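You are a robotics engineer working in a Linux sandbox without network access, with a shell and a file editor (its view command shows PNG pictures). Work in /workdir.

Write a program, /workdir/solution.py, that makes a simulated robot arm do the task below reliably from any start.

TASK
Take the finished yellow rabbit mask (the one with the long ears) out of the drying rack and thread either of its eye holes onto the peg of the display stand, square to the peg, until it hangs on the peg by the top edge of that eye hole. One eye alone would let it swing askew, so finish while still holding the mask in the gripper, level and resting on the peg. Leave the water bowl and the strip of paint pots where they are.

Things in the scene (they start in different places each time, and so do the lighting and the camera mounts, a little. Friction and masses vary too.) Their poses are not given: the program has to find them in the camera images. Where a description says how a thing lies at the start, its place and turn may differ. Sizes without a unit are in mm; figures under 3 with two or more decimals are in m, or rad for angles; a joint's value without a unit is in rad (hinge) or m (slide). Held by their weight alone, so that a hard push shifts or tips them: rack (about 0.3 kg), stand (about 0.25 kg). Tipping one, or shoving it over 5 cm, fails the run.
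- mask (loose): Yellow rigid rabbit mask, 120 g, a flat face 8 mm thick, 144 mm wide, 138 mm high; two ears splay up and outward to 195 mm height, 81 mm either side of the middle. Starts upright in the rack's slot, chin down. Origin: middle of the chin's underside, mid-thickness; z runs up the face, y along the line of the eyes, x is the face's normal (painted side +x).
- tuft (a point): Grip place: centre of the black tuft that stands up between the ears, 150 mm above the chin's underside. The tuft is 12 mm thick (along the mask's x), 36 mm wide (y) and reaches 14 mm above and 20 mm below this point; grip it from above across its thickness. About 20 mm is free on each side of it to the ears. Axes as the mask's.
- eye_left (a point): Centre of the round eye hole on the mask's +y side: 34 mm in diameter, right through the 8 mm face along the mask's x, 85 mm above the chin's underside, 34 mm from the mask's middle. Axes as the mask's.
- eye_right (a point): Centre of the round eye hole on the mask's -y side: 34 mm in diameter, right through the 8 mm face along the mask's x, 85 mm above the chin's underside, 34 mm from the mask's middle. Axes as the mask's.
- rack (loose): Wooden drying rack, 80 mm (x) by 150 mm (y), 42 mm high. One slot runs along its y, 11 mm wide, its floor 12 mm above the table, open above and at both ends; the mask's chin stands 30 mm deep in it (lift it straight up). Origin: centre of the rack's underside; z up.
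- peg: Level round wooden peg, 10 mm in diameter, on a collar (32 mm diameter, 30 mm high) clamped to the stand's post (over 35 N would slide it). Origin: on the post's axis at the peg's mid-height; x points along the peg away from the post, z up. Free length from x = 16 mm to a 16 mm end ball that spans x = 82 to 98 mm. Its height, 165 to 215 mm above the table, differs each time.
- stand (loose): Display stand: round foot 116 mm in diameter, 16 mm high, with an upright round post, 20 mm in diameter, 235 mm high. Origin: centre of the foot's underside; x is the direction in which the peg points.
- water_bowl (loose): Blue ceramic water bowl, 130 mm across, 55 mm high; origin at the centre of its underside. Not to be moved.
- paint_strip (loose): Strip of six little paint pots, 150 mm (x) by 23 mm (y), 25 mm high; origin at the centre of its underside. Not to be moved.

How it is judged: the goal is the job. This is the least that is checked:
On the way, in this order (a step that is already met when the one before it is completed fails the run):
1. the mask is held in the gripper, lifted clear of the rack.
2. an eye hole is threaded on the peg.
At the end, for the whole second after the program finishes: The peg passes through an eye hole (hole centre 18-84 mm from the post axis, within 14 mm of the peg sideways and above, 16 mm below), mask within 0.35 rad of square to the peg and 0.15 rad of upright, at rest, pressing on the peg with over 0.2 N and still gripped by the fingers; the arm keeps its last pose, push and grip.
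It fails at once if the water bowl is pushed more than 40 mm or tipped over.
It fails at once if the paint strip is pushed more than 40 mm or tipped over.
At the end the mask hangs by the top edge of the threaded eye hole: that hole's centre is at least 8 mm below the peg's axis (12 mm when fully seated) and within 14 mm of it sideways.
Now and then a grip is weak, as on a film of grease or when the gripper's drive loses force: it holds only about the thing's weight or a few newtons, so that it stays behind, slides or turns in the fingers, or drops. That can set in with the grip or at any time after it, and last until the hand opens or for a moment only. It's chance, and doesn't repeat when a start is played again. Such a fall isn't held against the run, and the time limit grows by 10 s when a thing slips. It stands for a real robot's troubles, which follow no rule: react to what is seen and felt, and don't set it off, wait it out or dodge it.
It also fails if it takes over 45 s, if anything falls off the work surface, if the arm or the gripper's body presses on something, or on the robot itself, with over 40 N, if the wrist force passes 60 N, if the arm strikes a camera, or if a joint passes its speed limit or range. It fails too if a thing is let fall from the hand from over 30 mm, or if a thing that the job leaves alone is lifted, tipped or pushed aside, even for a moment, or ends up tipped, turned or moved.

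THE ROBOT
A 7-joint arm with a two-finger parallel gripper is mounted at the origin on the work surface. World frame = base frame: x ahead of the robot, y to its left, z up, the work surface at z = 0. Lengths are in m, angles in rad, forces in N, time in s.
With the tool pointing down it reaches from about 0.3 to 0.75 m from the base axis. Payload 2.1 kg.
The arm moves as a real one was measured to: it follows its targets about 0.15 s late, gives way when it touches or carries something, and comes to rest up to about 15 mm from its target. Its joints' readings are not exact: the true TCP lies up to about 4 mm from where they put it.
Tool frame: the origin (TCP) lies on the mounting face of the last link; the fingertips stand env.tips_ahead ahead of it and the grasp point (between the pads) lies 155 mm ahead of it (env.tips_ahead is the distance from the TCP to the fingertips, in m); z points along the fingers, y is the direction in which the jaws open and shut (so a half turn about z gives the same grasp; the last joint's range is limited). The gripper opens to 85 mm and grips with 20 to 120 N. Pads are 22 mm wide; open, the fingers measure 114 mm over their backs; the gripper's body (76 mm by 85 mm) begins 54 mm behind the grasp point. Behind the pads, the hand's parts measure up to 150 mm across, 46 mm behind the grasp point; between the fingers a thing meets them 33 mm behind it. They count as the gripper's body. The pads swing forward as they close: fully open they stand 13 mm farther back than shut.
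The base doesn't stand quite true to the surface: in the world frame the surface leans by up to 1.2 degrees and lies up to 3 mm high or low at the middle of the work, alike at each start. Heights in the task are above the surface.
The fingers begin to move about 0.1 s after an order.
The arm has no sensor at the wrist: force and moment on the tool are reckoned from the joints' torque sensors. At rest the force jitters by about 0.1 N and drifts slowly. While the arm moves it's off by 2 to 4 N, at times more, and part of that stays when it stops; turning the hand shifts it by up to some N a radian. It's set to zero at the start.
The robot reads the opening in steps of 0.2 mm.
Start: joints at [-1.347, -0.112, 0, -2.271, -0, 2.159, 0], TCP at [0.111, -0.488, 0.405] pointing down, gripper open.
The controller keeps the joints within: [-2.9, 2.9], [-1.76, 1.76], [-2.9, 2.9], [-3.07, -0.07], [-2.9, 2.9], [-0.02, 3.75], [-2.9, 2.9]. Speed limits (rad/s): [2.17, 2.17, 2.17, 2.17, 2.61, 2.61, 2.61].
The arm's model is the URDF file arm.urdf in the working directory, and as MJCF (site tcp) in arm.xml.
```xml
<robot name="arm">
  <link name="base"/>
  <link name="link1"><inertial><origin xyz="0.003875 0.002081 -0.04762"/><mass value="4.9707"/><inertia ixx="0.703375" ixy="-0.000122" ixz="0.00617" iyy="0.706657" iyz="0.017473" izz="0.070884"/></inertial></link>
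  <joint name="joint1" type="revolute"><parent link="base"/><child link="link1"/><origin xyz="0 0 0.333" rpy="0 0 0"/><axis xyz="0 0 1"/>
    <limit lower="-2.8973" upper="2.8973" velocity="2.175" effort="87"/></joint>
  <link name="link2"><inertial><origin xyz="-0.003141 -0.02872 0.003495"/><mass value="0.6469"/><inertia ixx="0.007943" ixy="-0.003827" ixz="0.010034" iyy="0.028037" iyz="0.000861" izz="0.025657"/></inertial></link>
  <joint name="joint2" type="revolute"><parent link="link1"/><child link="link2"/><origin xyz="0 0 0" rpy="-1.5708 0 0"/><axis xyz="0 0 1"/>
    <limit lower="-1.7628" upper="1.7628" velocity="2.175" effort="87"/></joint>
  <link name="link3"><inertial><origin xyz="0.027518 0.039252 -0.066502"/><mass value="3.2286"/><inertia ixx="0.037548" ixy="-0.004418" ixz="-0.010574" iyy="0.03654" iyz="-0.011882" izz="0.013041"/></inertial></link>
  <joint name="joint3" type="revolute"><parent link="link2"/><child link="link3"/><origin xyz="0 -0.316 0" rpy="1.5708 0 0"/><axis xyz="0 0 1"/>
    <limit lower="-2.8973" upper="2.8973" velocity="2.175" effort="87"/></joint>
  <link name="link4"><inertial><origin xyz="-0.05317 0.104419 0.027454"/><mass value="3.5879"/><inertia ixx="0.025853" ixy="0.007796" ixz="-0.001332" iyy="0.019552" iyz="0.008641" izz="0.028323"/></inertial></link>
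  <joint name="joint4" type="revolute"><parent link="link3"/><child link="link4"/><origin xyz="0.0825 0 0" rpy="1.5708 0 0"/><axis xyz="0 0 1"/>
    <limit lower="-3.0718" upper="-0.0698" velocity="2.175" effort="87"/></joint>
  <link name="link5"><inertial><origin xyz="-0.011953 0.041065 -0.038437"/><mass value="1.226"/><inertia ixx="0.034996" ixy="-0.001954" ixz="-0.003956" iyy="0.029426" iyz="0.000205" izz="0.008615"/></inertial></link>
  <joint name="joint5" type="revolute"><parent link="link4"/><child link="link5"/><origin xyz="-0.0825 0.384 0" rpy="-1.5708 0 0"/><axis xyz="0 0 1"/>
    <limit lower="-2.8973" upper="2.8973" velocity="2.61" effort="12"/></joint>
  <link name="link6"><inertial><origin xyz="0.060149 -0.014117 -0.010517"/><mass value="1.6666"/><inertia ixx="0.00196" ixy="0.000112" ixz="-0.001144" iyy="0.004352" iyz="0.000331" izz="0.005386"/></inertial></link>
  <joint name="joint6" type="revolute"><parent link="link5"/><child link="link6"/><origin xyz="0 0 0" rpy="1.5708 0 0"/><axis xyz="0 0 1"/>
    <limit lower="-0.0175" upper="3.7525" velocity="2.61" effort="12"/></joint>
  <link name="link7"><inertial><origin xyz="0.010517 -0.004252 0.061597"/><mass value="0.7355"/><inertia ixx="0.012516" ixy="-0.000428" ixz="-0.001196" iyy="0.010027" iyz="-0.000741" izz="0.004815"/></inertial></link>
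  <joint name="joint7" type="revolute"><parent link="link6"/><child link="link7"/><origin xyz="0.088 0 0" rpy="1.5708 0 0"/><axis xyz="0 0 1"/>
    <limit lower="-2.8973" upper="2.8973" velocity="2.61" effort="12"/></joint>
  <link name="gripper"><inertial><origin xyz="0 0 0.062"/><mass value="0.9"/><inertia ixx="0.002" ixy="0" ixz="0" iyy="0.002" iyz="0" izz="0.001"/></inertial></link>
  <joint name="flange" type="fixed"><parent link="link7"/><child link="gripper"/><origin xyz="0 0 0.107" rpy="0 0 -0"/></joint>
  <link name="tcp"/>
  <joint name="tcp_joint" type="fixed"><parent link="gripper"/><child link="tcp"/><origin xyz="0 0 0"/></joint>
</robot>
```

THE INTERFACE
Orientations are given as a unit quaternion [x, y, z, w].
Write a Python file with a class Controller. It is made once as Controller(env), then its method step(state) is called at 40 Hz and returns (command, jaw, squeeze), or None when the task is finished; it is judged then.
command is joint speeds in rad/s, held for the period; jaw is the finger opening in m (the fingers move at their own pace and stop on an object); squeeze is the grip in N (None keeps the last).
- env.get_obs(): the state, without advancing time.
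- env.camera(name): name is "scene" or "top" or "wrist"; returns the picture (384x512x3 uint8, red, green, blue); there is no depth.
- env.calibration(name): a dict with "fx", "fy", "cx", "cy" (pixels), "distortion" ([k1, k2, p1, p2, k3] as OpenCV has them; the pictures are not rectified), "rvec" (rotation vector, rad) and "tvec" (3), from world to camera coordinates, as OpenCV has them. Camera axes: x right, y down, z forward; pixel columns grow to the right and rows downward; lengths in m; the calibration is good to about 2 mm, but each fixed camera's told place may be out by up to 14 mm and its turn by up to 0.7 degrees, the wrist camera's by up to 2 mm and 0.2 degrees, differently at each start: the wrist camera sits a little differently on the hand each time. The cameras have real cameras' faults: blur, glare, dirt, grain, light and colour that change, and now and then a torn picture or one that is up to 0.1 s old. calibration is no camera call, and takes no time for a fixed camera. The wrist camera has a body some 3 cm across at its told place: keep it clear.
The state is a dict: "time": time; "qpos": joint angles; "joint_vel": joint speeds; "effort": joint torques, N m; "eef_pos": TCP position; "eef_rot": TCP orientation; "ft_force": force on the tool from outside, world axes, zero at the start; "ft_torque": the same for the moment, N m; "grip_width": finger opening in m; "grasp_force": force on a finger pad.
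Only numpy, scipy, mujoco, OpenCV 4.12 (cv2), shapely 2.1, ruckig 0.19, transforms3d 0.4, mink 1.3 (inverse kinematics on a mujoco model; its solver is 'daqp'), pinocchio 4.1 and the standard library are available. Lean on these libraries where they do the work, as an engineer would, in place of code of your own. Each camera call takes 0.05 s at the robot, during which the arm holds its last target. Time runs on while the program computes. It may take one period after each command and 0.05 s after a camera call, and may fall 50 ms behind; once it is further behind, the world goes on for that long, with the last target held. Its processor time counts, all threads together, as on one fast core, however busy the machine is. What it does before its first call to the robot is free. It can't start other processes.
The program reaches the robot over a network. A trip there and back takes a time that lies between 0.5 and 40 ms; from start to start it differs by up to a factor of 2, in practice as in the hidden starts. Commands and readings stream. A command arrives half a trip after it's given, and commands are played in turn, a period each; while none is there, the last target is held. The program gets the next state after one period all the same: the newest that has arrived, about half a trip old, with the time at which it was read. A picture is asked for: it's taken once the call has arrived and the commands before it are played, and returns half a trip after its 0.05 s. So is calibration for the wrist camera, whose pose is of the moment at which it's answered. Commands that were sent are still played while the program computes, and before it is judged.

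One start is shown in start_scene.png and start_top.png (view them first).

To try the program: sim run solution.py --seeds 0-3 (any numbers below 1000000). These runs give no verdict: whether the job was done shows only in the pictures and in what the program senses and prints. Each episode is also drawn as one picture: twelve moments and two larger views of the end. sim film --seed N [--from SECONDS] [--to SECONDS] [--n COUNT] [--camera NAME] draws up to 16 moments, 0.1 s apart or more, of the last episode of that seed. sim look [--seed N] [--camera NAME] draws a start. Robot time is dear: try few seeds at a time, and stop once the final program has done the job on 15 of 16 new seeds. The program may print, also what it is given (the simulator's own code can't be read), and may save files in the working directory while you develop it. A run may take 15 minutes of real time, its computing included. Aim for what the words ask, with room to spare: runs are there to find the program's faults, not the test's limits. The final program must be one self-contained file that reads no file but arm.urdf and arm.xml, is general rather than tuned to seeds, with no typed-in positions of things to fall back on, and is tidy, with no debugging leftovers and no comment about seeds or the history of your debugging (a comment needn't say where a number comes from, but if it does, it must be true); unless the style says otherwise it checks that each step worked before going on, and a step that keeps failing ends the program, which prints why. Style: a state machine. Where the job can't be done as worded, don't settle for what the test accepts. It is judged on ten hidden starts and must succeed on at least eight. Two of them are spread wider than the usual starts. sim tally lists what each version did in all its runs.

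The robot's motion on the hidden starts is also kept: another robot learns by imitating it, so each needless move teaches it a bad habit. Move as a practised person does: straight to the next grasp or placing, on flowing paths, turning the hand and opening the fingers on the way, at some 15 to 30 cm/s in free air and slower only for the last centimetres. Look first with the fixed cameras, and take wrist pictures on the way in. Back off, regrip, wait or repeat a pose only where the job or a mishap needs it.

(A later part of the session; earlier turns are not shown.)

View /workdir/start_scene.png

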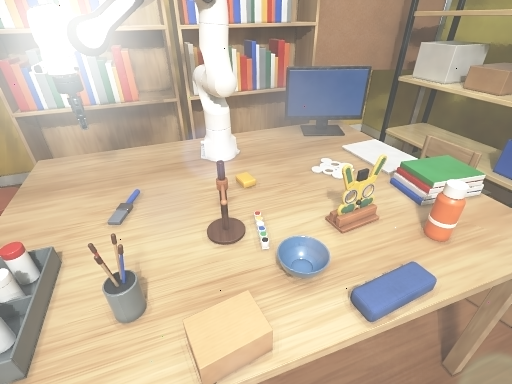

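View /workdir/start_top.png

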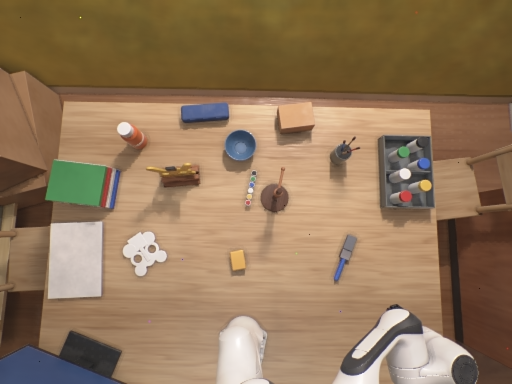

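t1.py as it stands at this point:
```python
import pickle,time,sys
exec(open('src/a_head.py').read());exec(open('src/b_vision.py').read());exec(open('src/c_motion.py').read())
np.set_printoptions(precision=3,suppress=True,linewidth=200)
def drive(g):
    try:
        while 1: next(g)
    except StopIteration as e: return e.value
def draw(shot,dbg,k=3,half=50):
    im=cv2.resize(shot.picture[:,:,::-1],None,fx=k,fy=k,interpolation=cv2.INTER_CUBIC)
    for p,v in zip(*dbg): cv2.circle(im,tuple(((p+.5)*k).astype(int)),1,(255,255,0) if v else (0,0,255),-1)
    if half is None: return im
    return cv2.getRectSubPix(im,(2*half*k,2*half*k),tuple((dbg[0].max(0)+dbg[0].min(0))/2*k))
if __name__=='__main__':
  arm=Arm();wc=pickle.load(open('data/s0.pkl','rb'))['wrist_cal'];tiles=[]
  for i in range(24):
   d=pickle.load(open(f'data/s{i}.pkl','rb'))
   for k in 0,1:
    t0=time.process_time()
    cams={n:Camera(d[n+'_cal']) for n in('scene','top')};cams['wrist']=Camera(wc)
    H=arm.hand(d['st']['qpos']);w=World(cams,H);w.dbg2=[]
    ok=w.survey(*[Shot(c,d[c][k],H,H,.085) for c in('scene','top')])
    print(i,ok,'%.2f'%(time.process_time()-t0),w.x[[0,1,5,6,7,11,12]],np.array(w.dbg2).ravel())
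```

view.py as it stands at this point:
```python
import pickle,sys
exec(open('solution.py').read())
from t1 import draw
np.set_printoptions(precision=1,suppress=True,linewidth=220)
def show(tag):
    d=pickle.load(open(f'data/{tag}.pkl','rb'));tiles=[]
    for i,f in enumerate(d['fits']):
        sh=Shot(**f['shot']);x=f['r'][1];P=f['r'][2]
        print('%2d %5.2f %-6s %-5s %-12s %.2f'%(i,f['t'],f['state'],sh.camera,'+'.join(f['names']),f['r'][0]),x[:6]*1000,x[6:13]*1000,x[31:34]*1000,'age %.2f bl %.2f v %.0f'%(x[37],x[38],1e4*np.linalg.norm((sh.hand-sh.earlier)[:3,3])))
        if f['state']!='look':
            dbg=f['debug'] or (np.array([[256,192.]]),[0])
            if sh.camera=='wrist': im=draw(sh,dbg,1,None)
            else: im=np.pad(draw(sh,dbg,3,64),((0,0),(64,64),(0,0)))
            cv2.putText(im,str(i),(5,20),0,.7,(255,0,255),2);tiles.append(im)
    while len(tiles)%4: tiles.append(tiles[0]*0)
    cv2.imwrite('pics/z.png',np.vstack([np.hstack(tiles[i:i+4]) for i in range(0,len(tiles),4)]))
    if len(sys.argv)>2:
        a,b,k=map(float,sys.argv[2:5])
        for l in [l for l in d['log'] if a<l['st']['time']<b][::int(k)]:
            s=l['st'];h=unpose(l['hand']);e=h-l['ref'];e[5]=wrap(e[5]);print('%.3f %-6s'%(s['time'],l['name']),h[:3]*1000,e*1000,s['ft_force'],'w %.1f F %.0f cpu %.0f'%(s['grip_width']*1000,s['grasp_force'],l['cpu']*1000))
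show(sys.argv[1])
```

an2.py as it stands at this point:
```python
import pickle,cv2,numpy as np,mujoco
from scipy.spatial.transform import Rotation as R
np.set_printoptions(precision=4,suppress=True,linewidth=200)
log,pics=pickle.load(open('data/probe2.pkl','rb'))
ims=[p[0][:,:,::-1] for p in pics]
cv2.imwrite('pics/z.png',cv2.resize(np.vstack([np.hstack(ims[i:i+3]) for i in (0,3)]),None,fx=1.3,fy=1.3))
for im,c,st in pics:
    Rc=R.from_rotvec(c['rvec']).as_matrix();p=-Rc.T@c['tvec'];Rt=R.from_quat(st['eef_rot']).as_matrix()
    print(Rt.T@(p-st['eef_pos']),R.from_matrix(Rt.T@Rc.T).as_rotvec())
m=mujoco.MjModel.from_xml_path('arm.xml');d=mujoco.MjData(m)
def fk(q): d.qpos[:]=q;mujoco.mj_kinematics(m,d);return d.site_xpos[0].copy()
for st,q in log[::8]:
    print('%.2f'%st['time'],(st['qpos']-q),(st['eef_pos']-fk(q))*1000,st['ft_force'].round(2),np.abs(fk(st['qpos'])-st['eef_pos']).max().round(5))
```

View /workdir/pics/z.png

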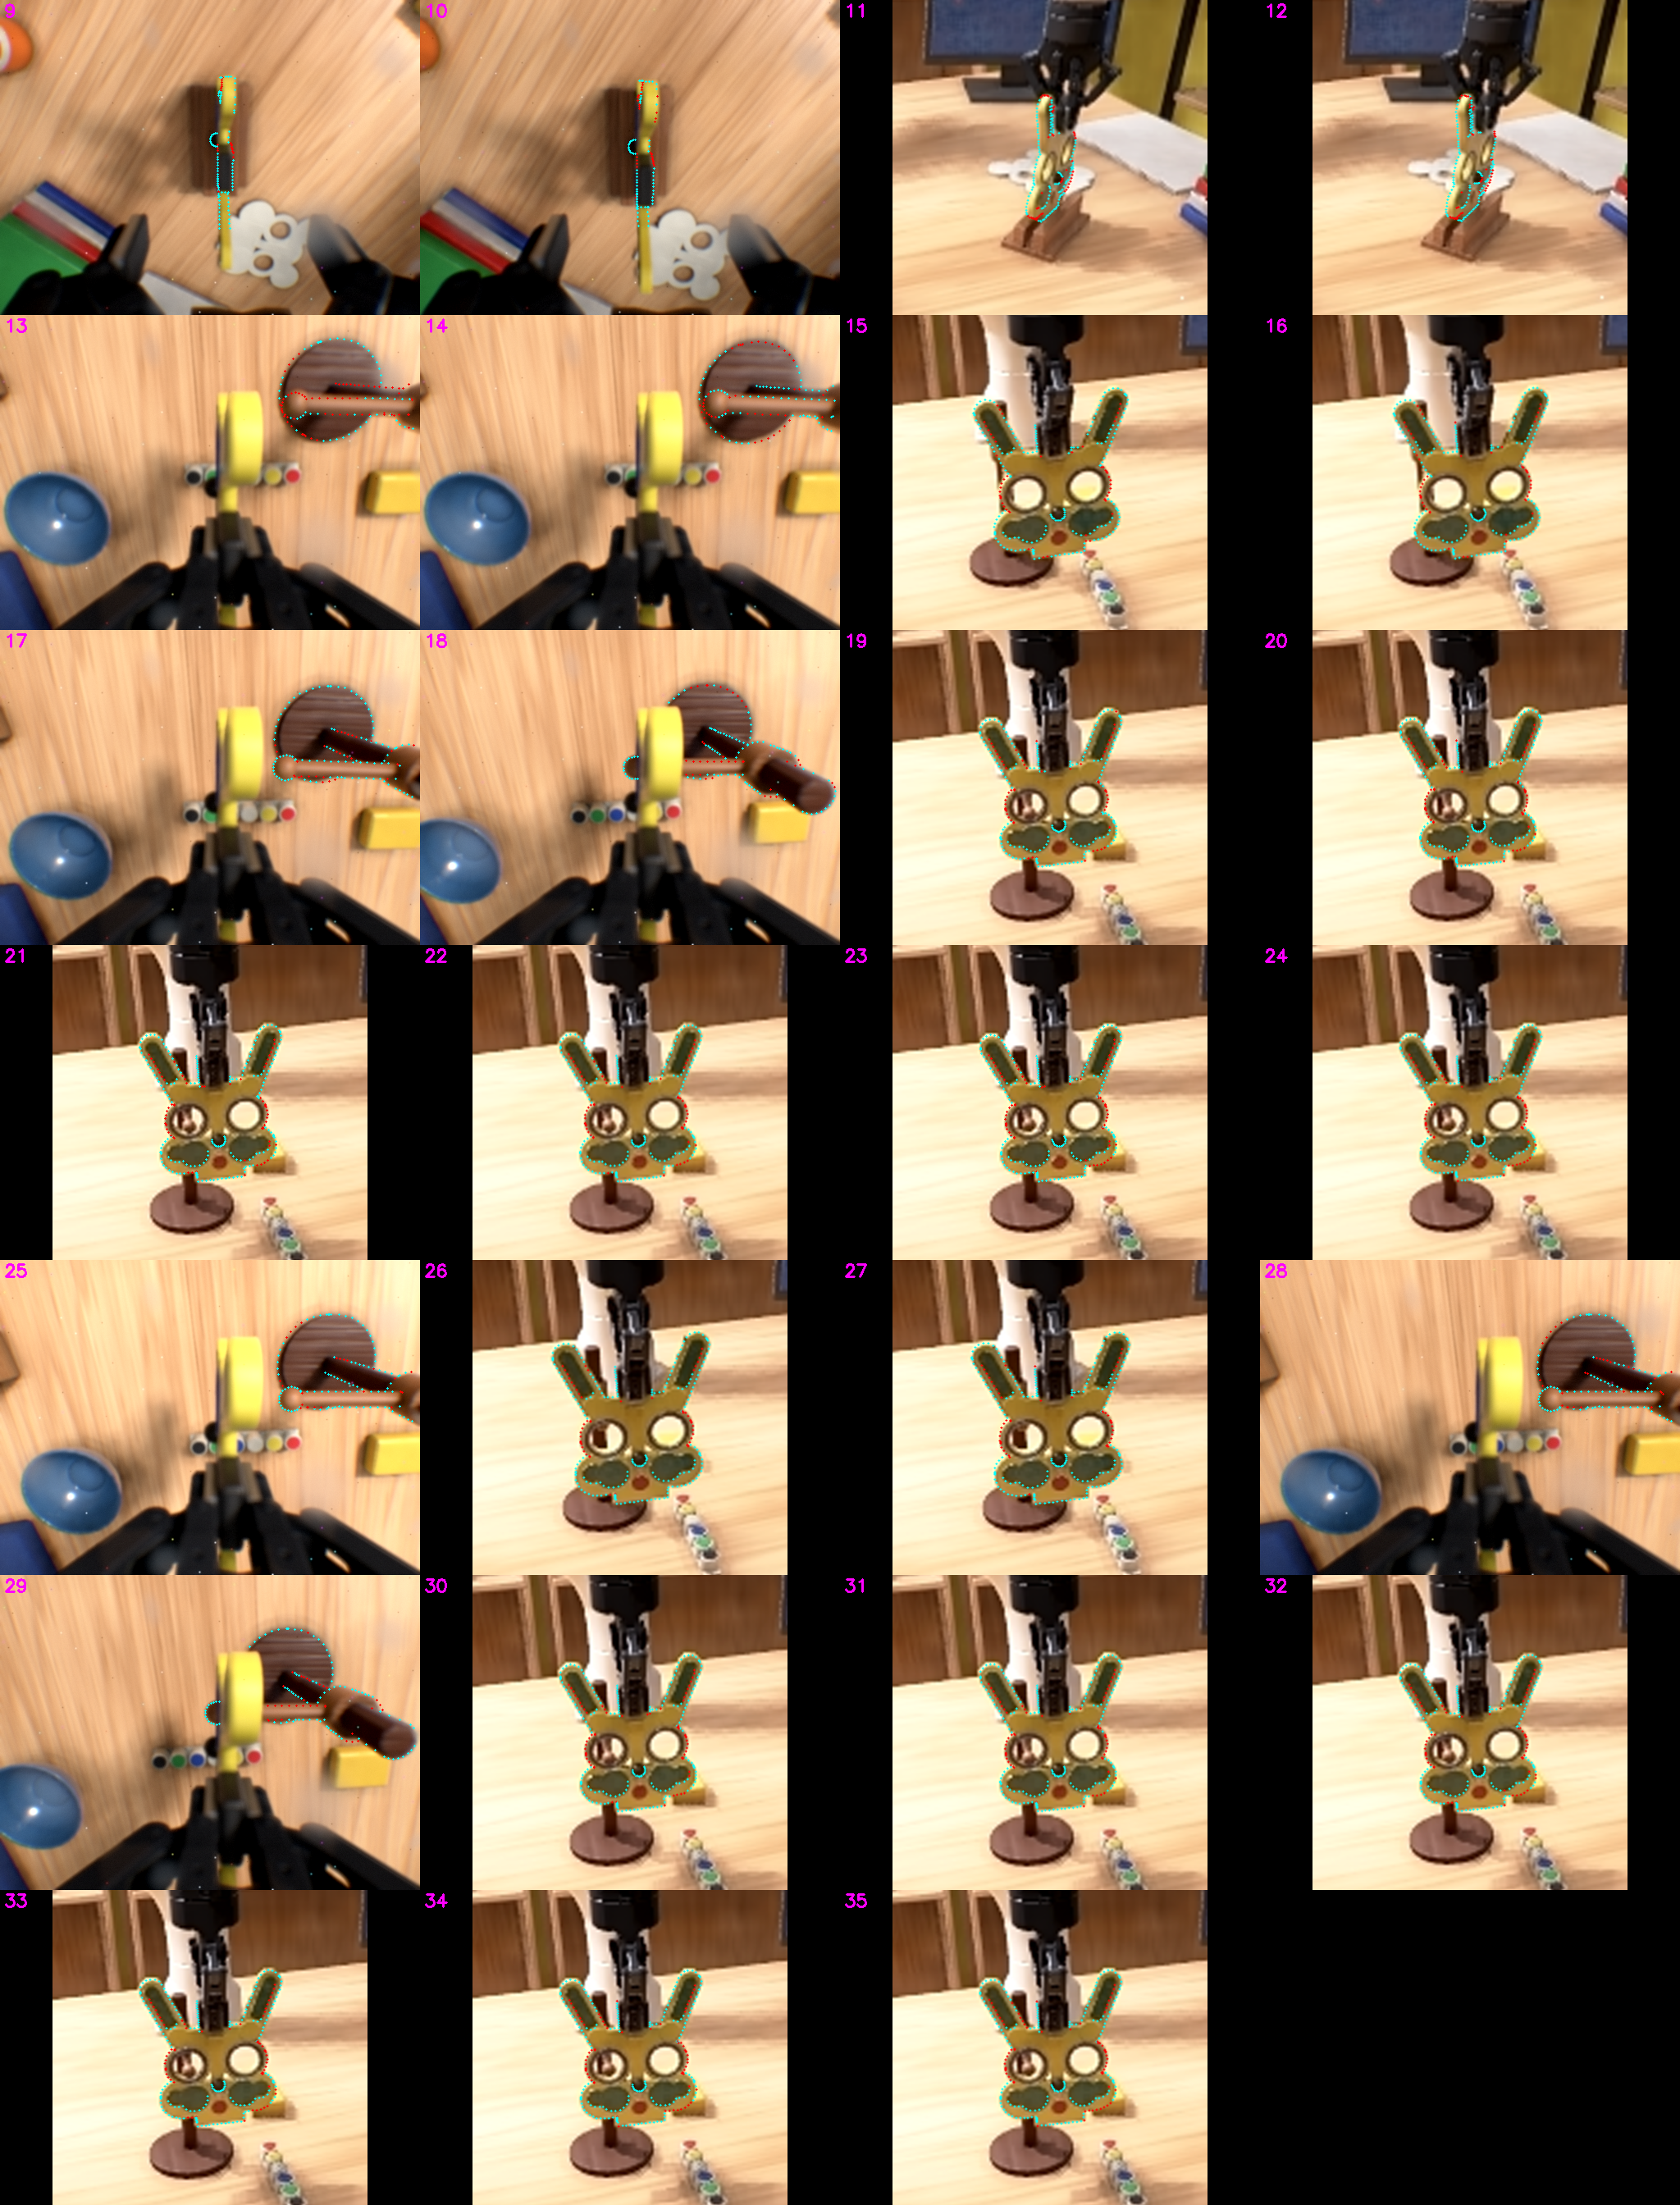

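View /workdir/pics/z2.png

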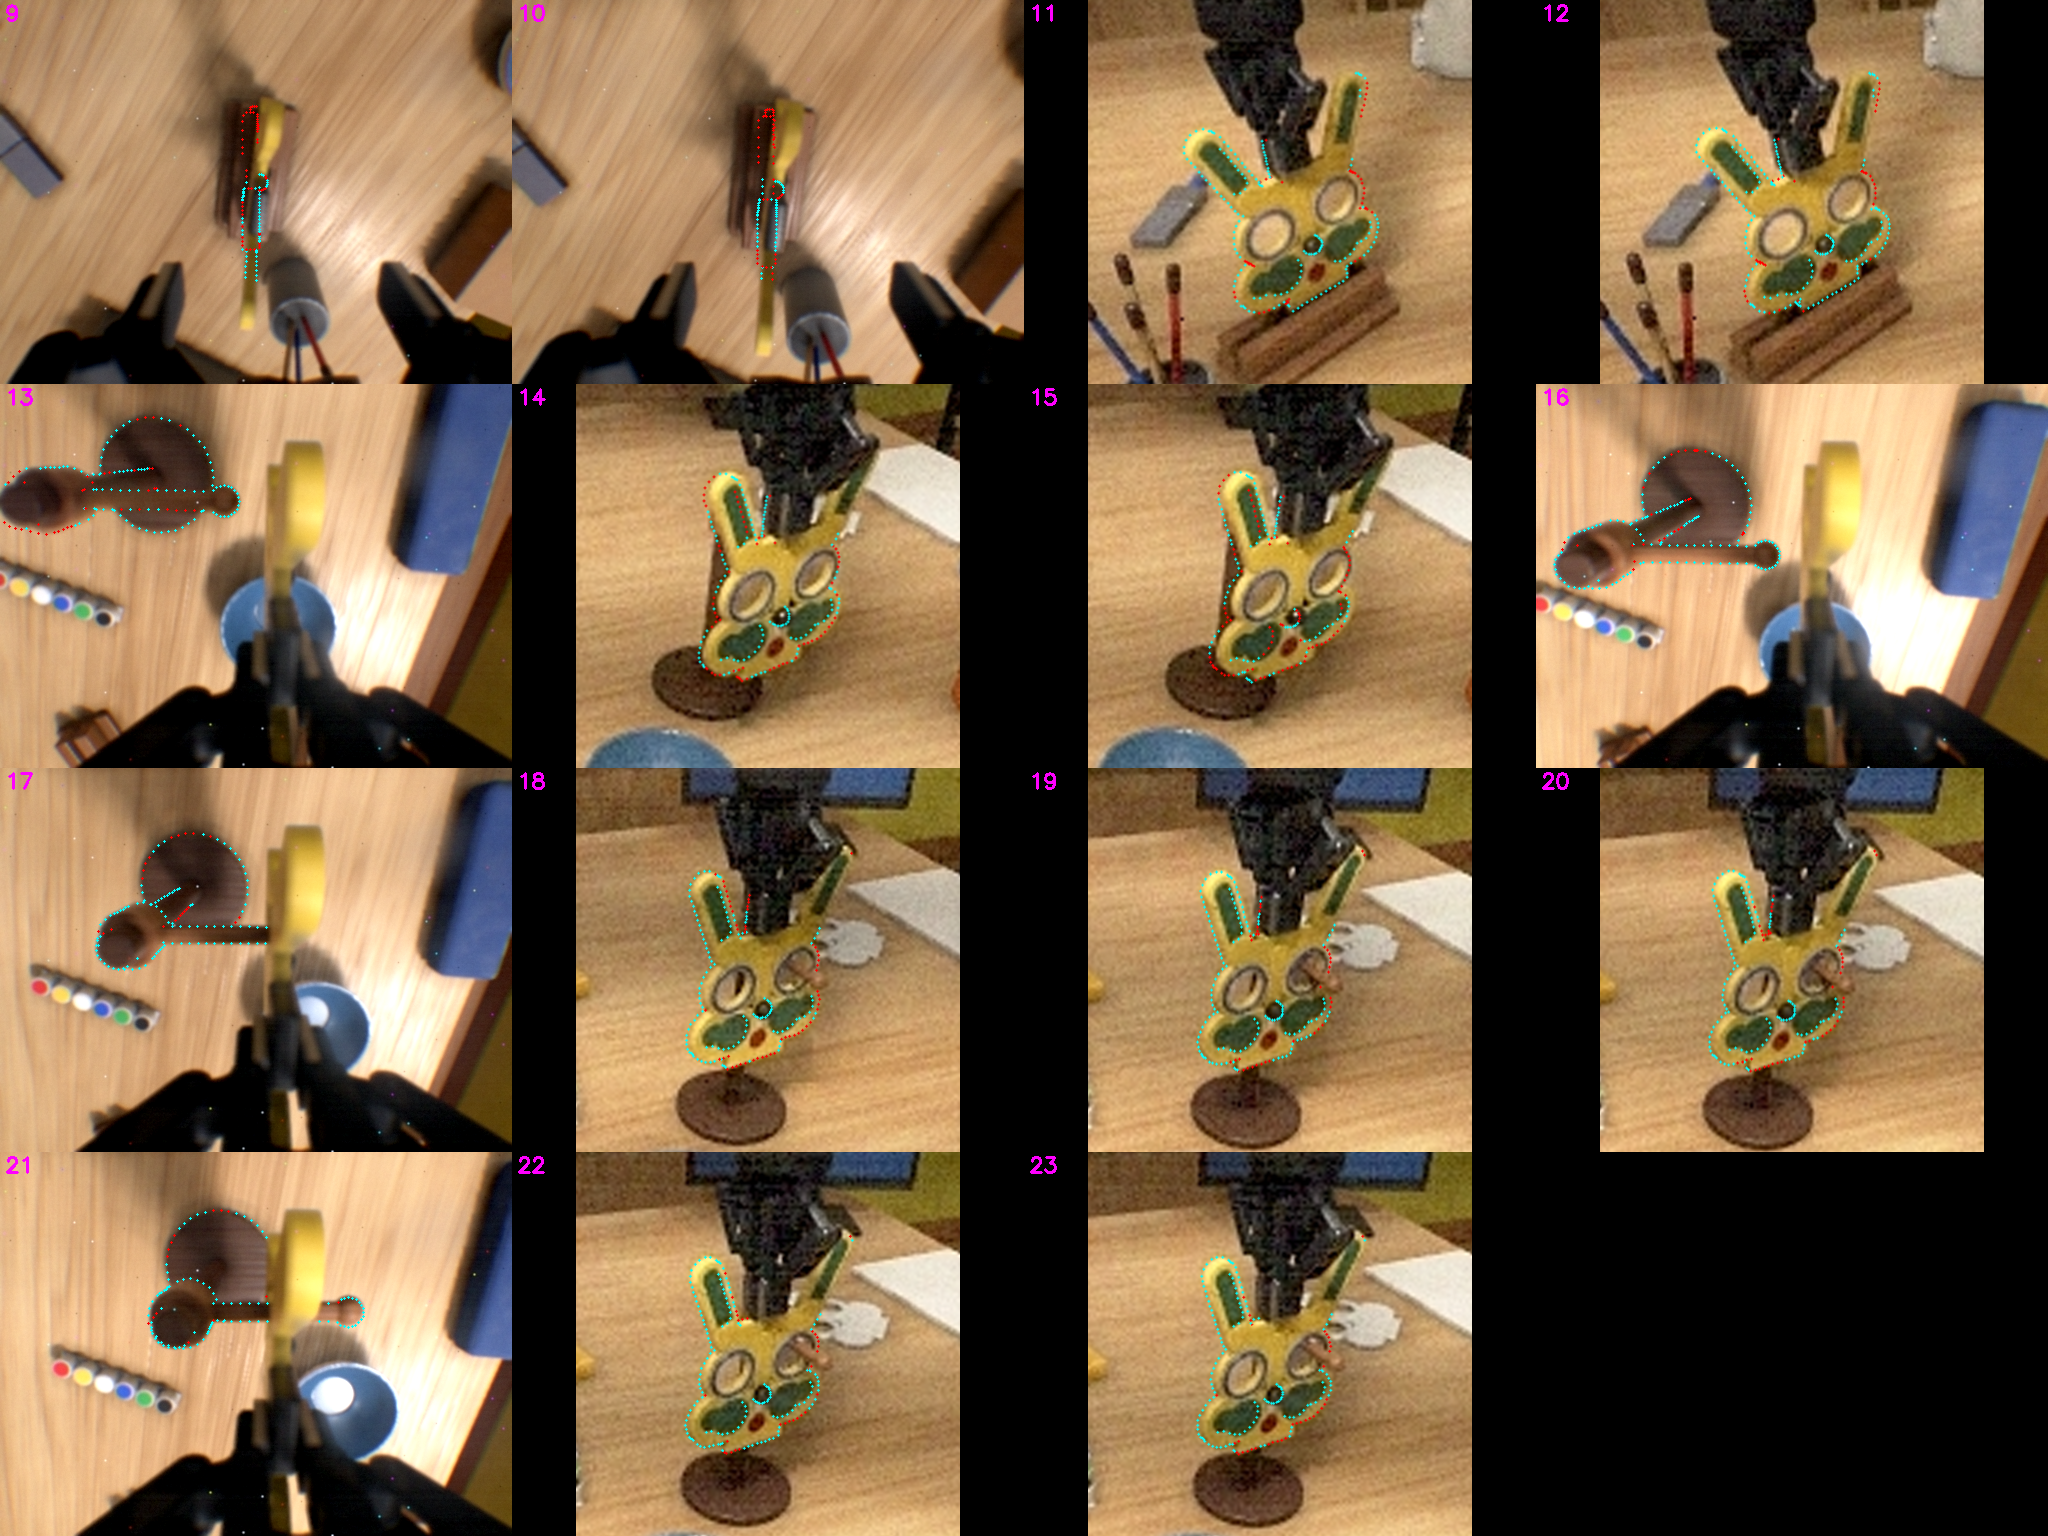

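```bash
cd /workdir; cat > zoom.py <<'E'
import pickle,sys
exec(open('solution.py').read())
from t1 import draw
T=[]
for a in sys.argv[1:]:
    tag,i=a.split(':');f=pickle.load(open(f'data/{tag}.pkl','rb'))['fits'][int(i)];sh=Shot(**f['shot'])
    k=4 if sh.camera=='wrist' else 10
    im=cv2.resize(sh.picture[:,:,::-1],None,fx=k,fy=k,interpolation=cv2.INTER_CUBIC)
    for p,v in zip(*f['debug']): cv2.circle(im,tuple(((p+.5)*k).astype(int)),2,(255,255,0) if v else (0,0,255),-1)
    c=(f['debug'][0].max(0)+f['debug'][0].min(0))/2*k
    T.append(cv2.getRectSubPix(im,(900,900),tuple(c)))
cv2.imwrite('pics/z.png',np.vstack([np.hstack(T[i:i+2]) for i in range(0,len(T),2)]))
E
python zoom.py r8:17 r8:18 r8:3 r8:24
```

View /workdir/pics/z.png

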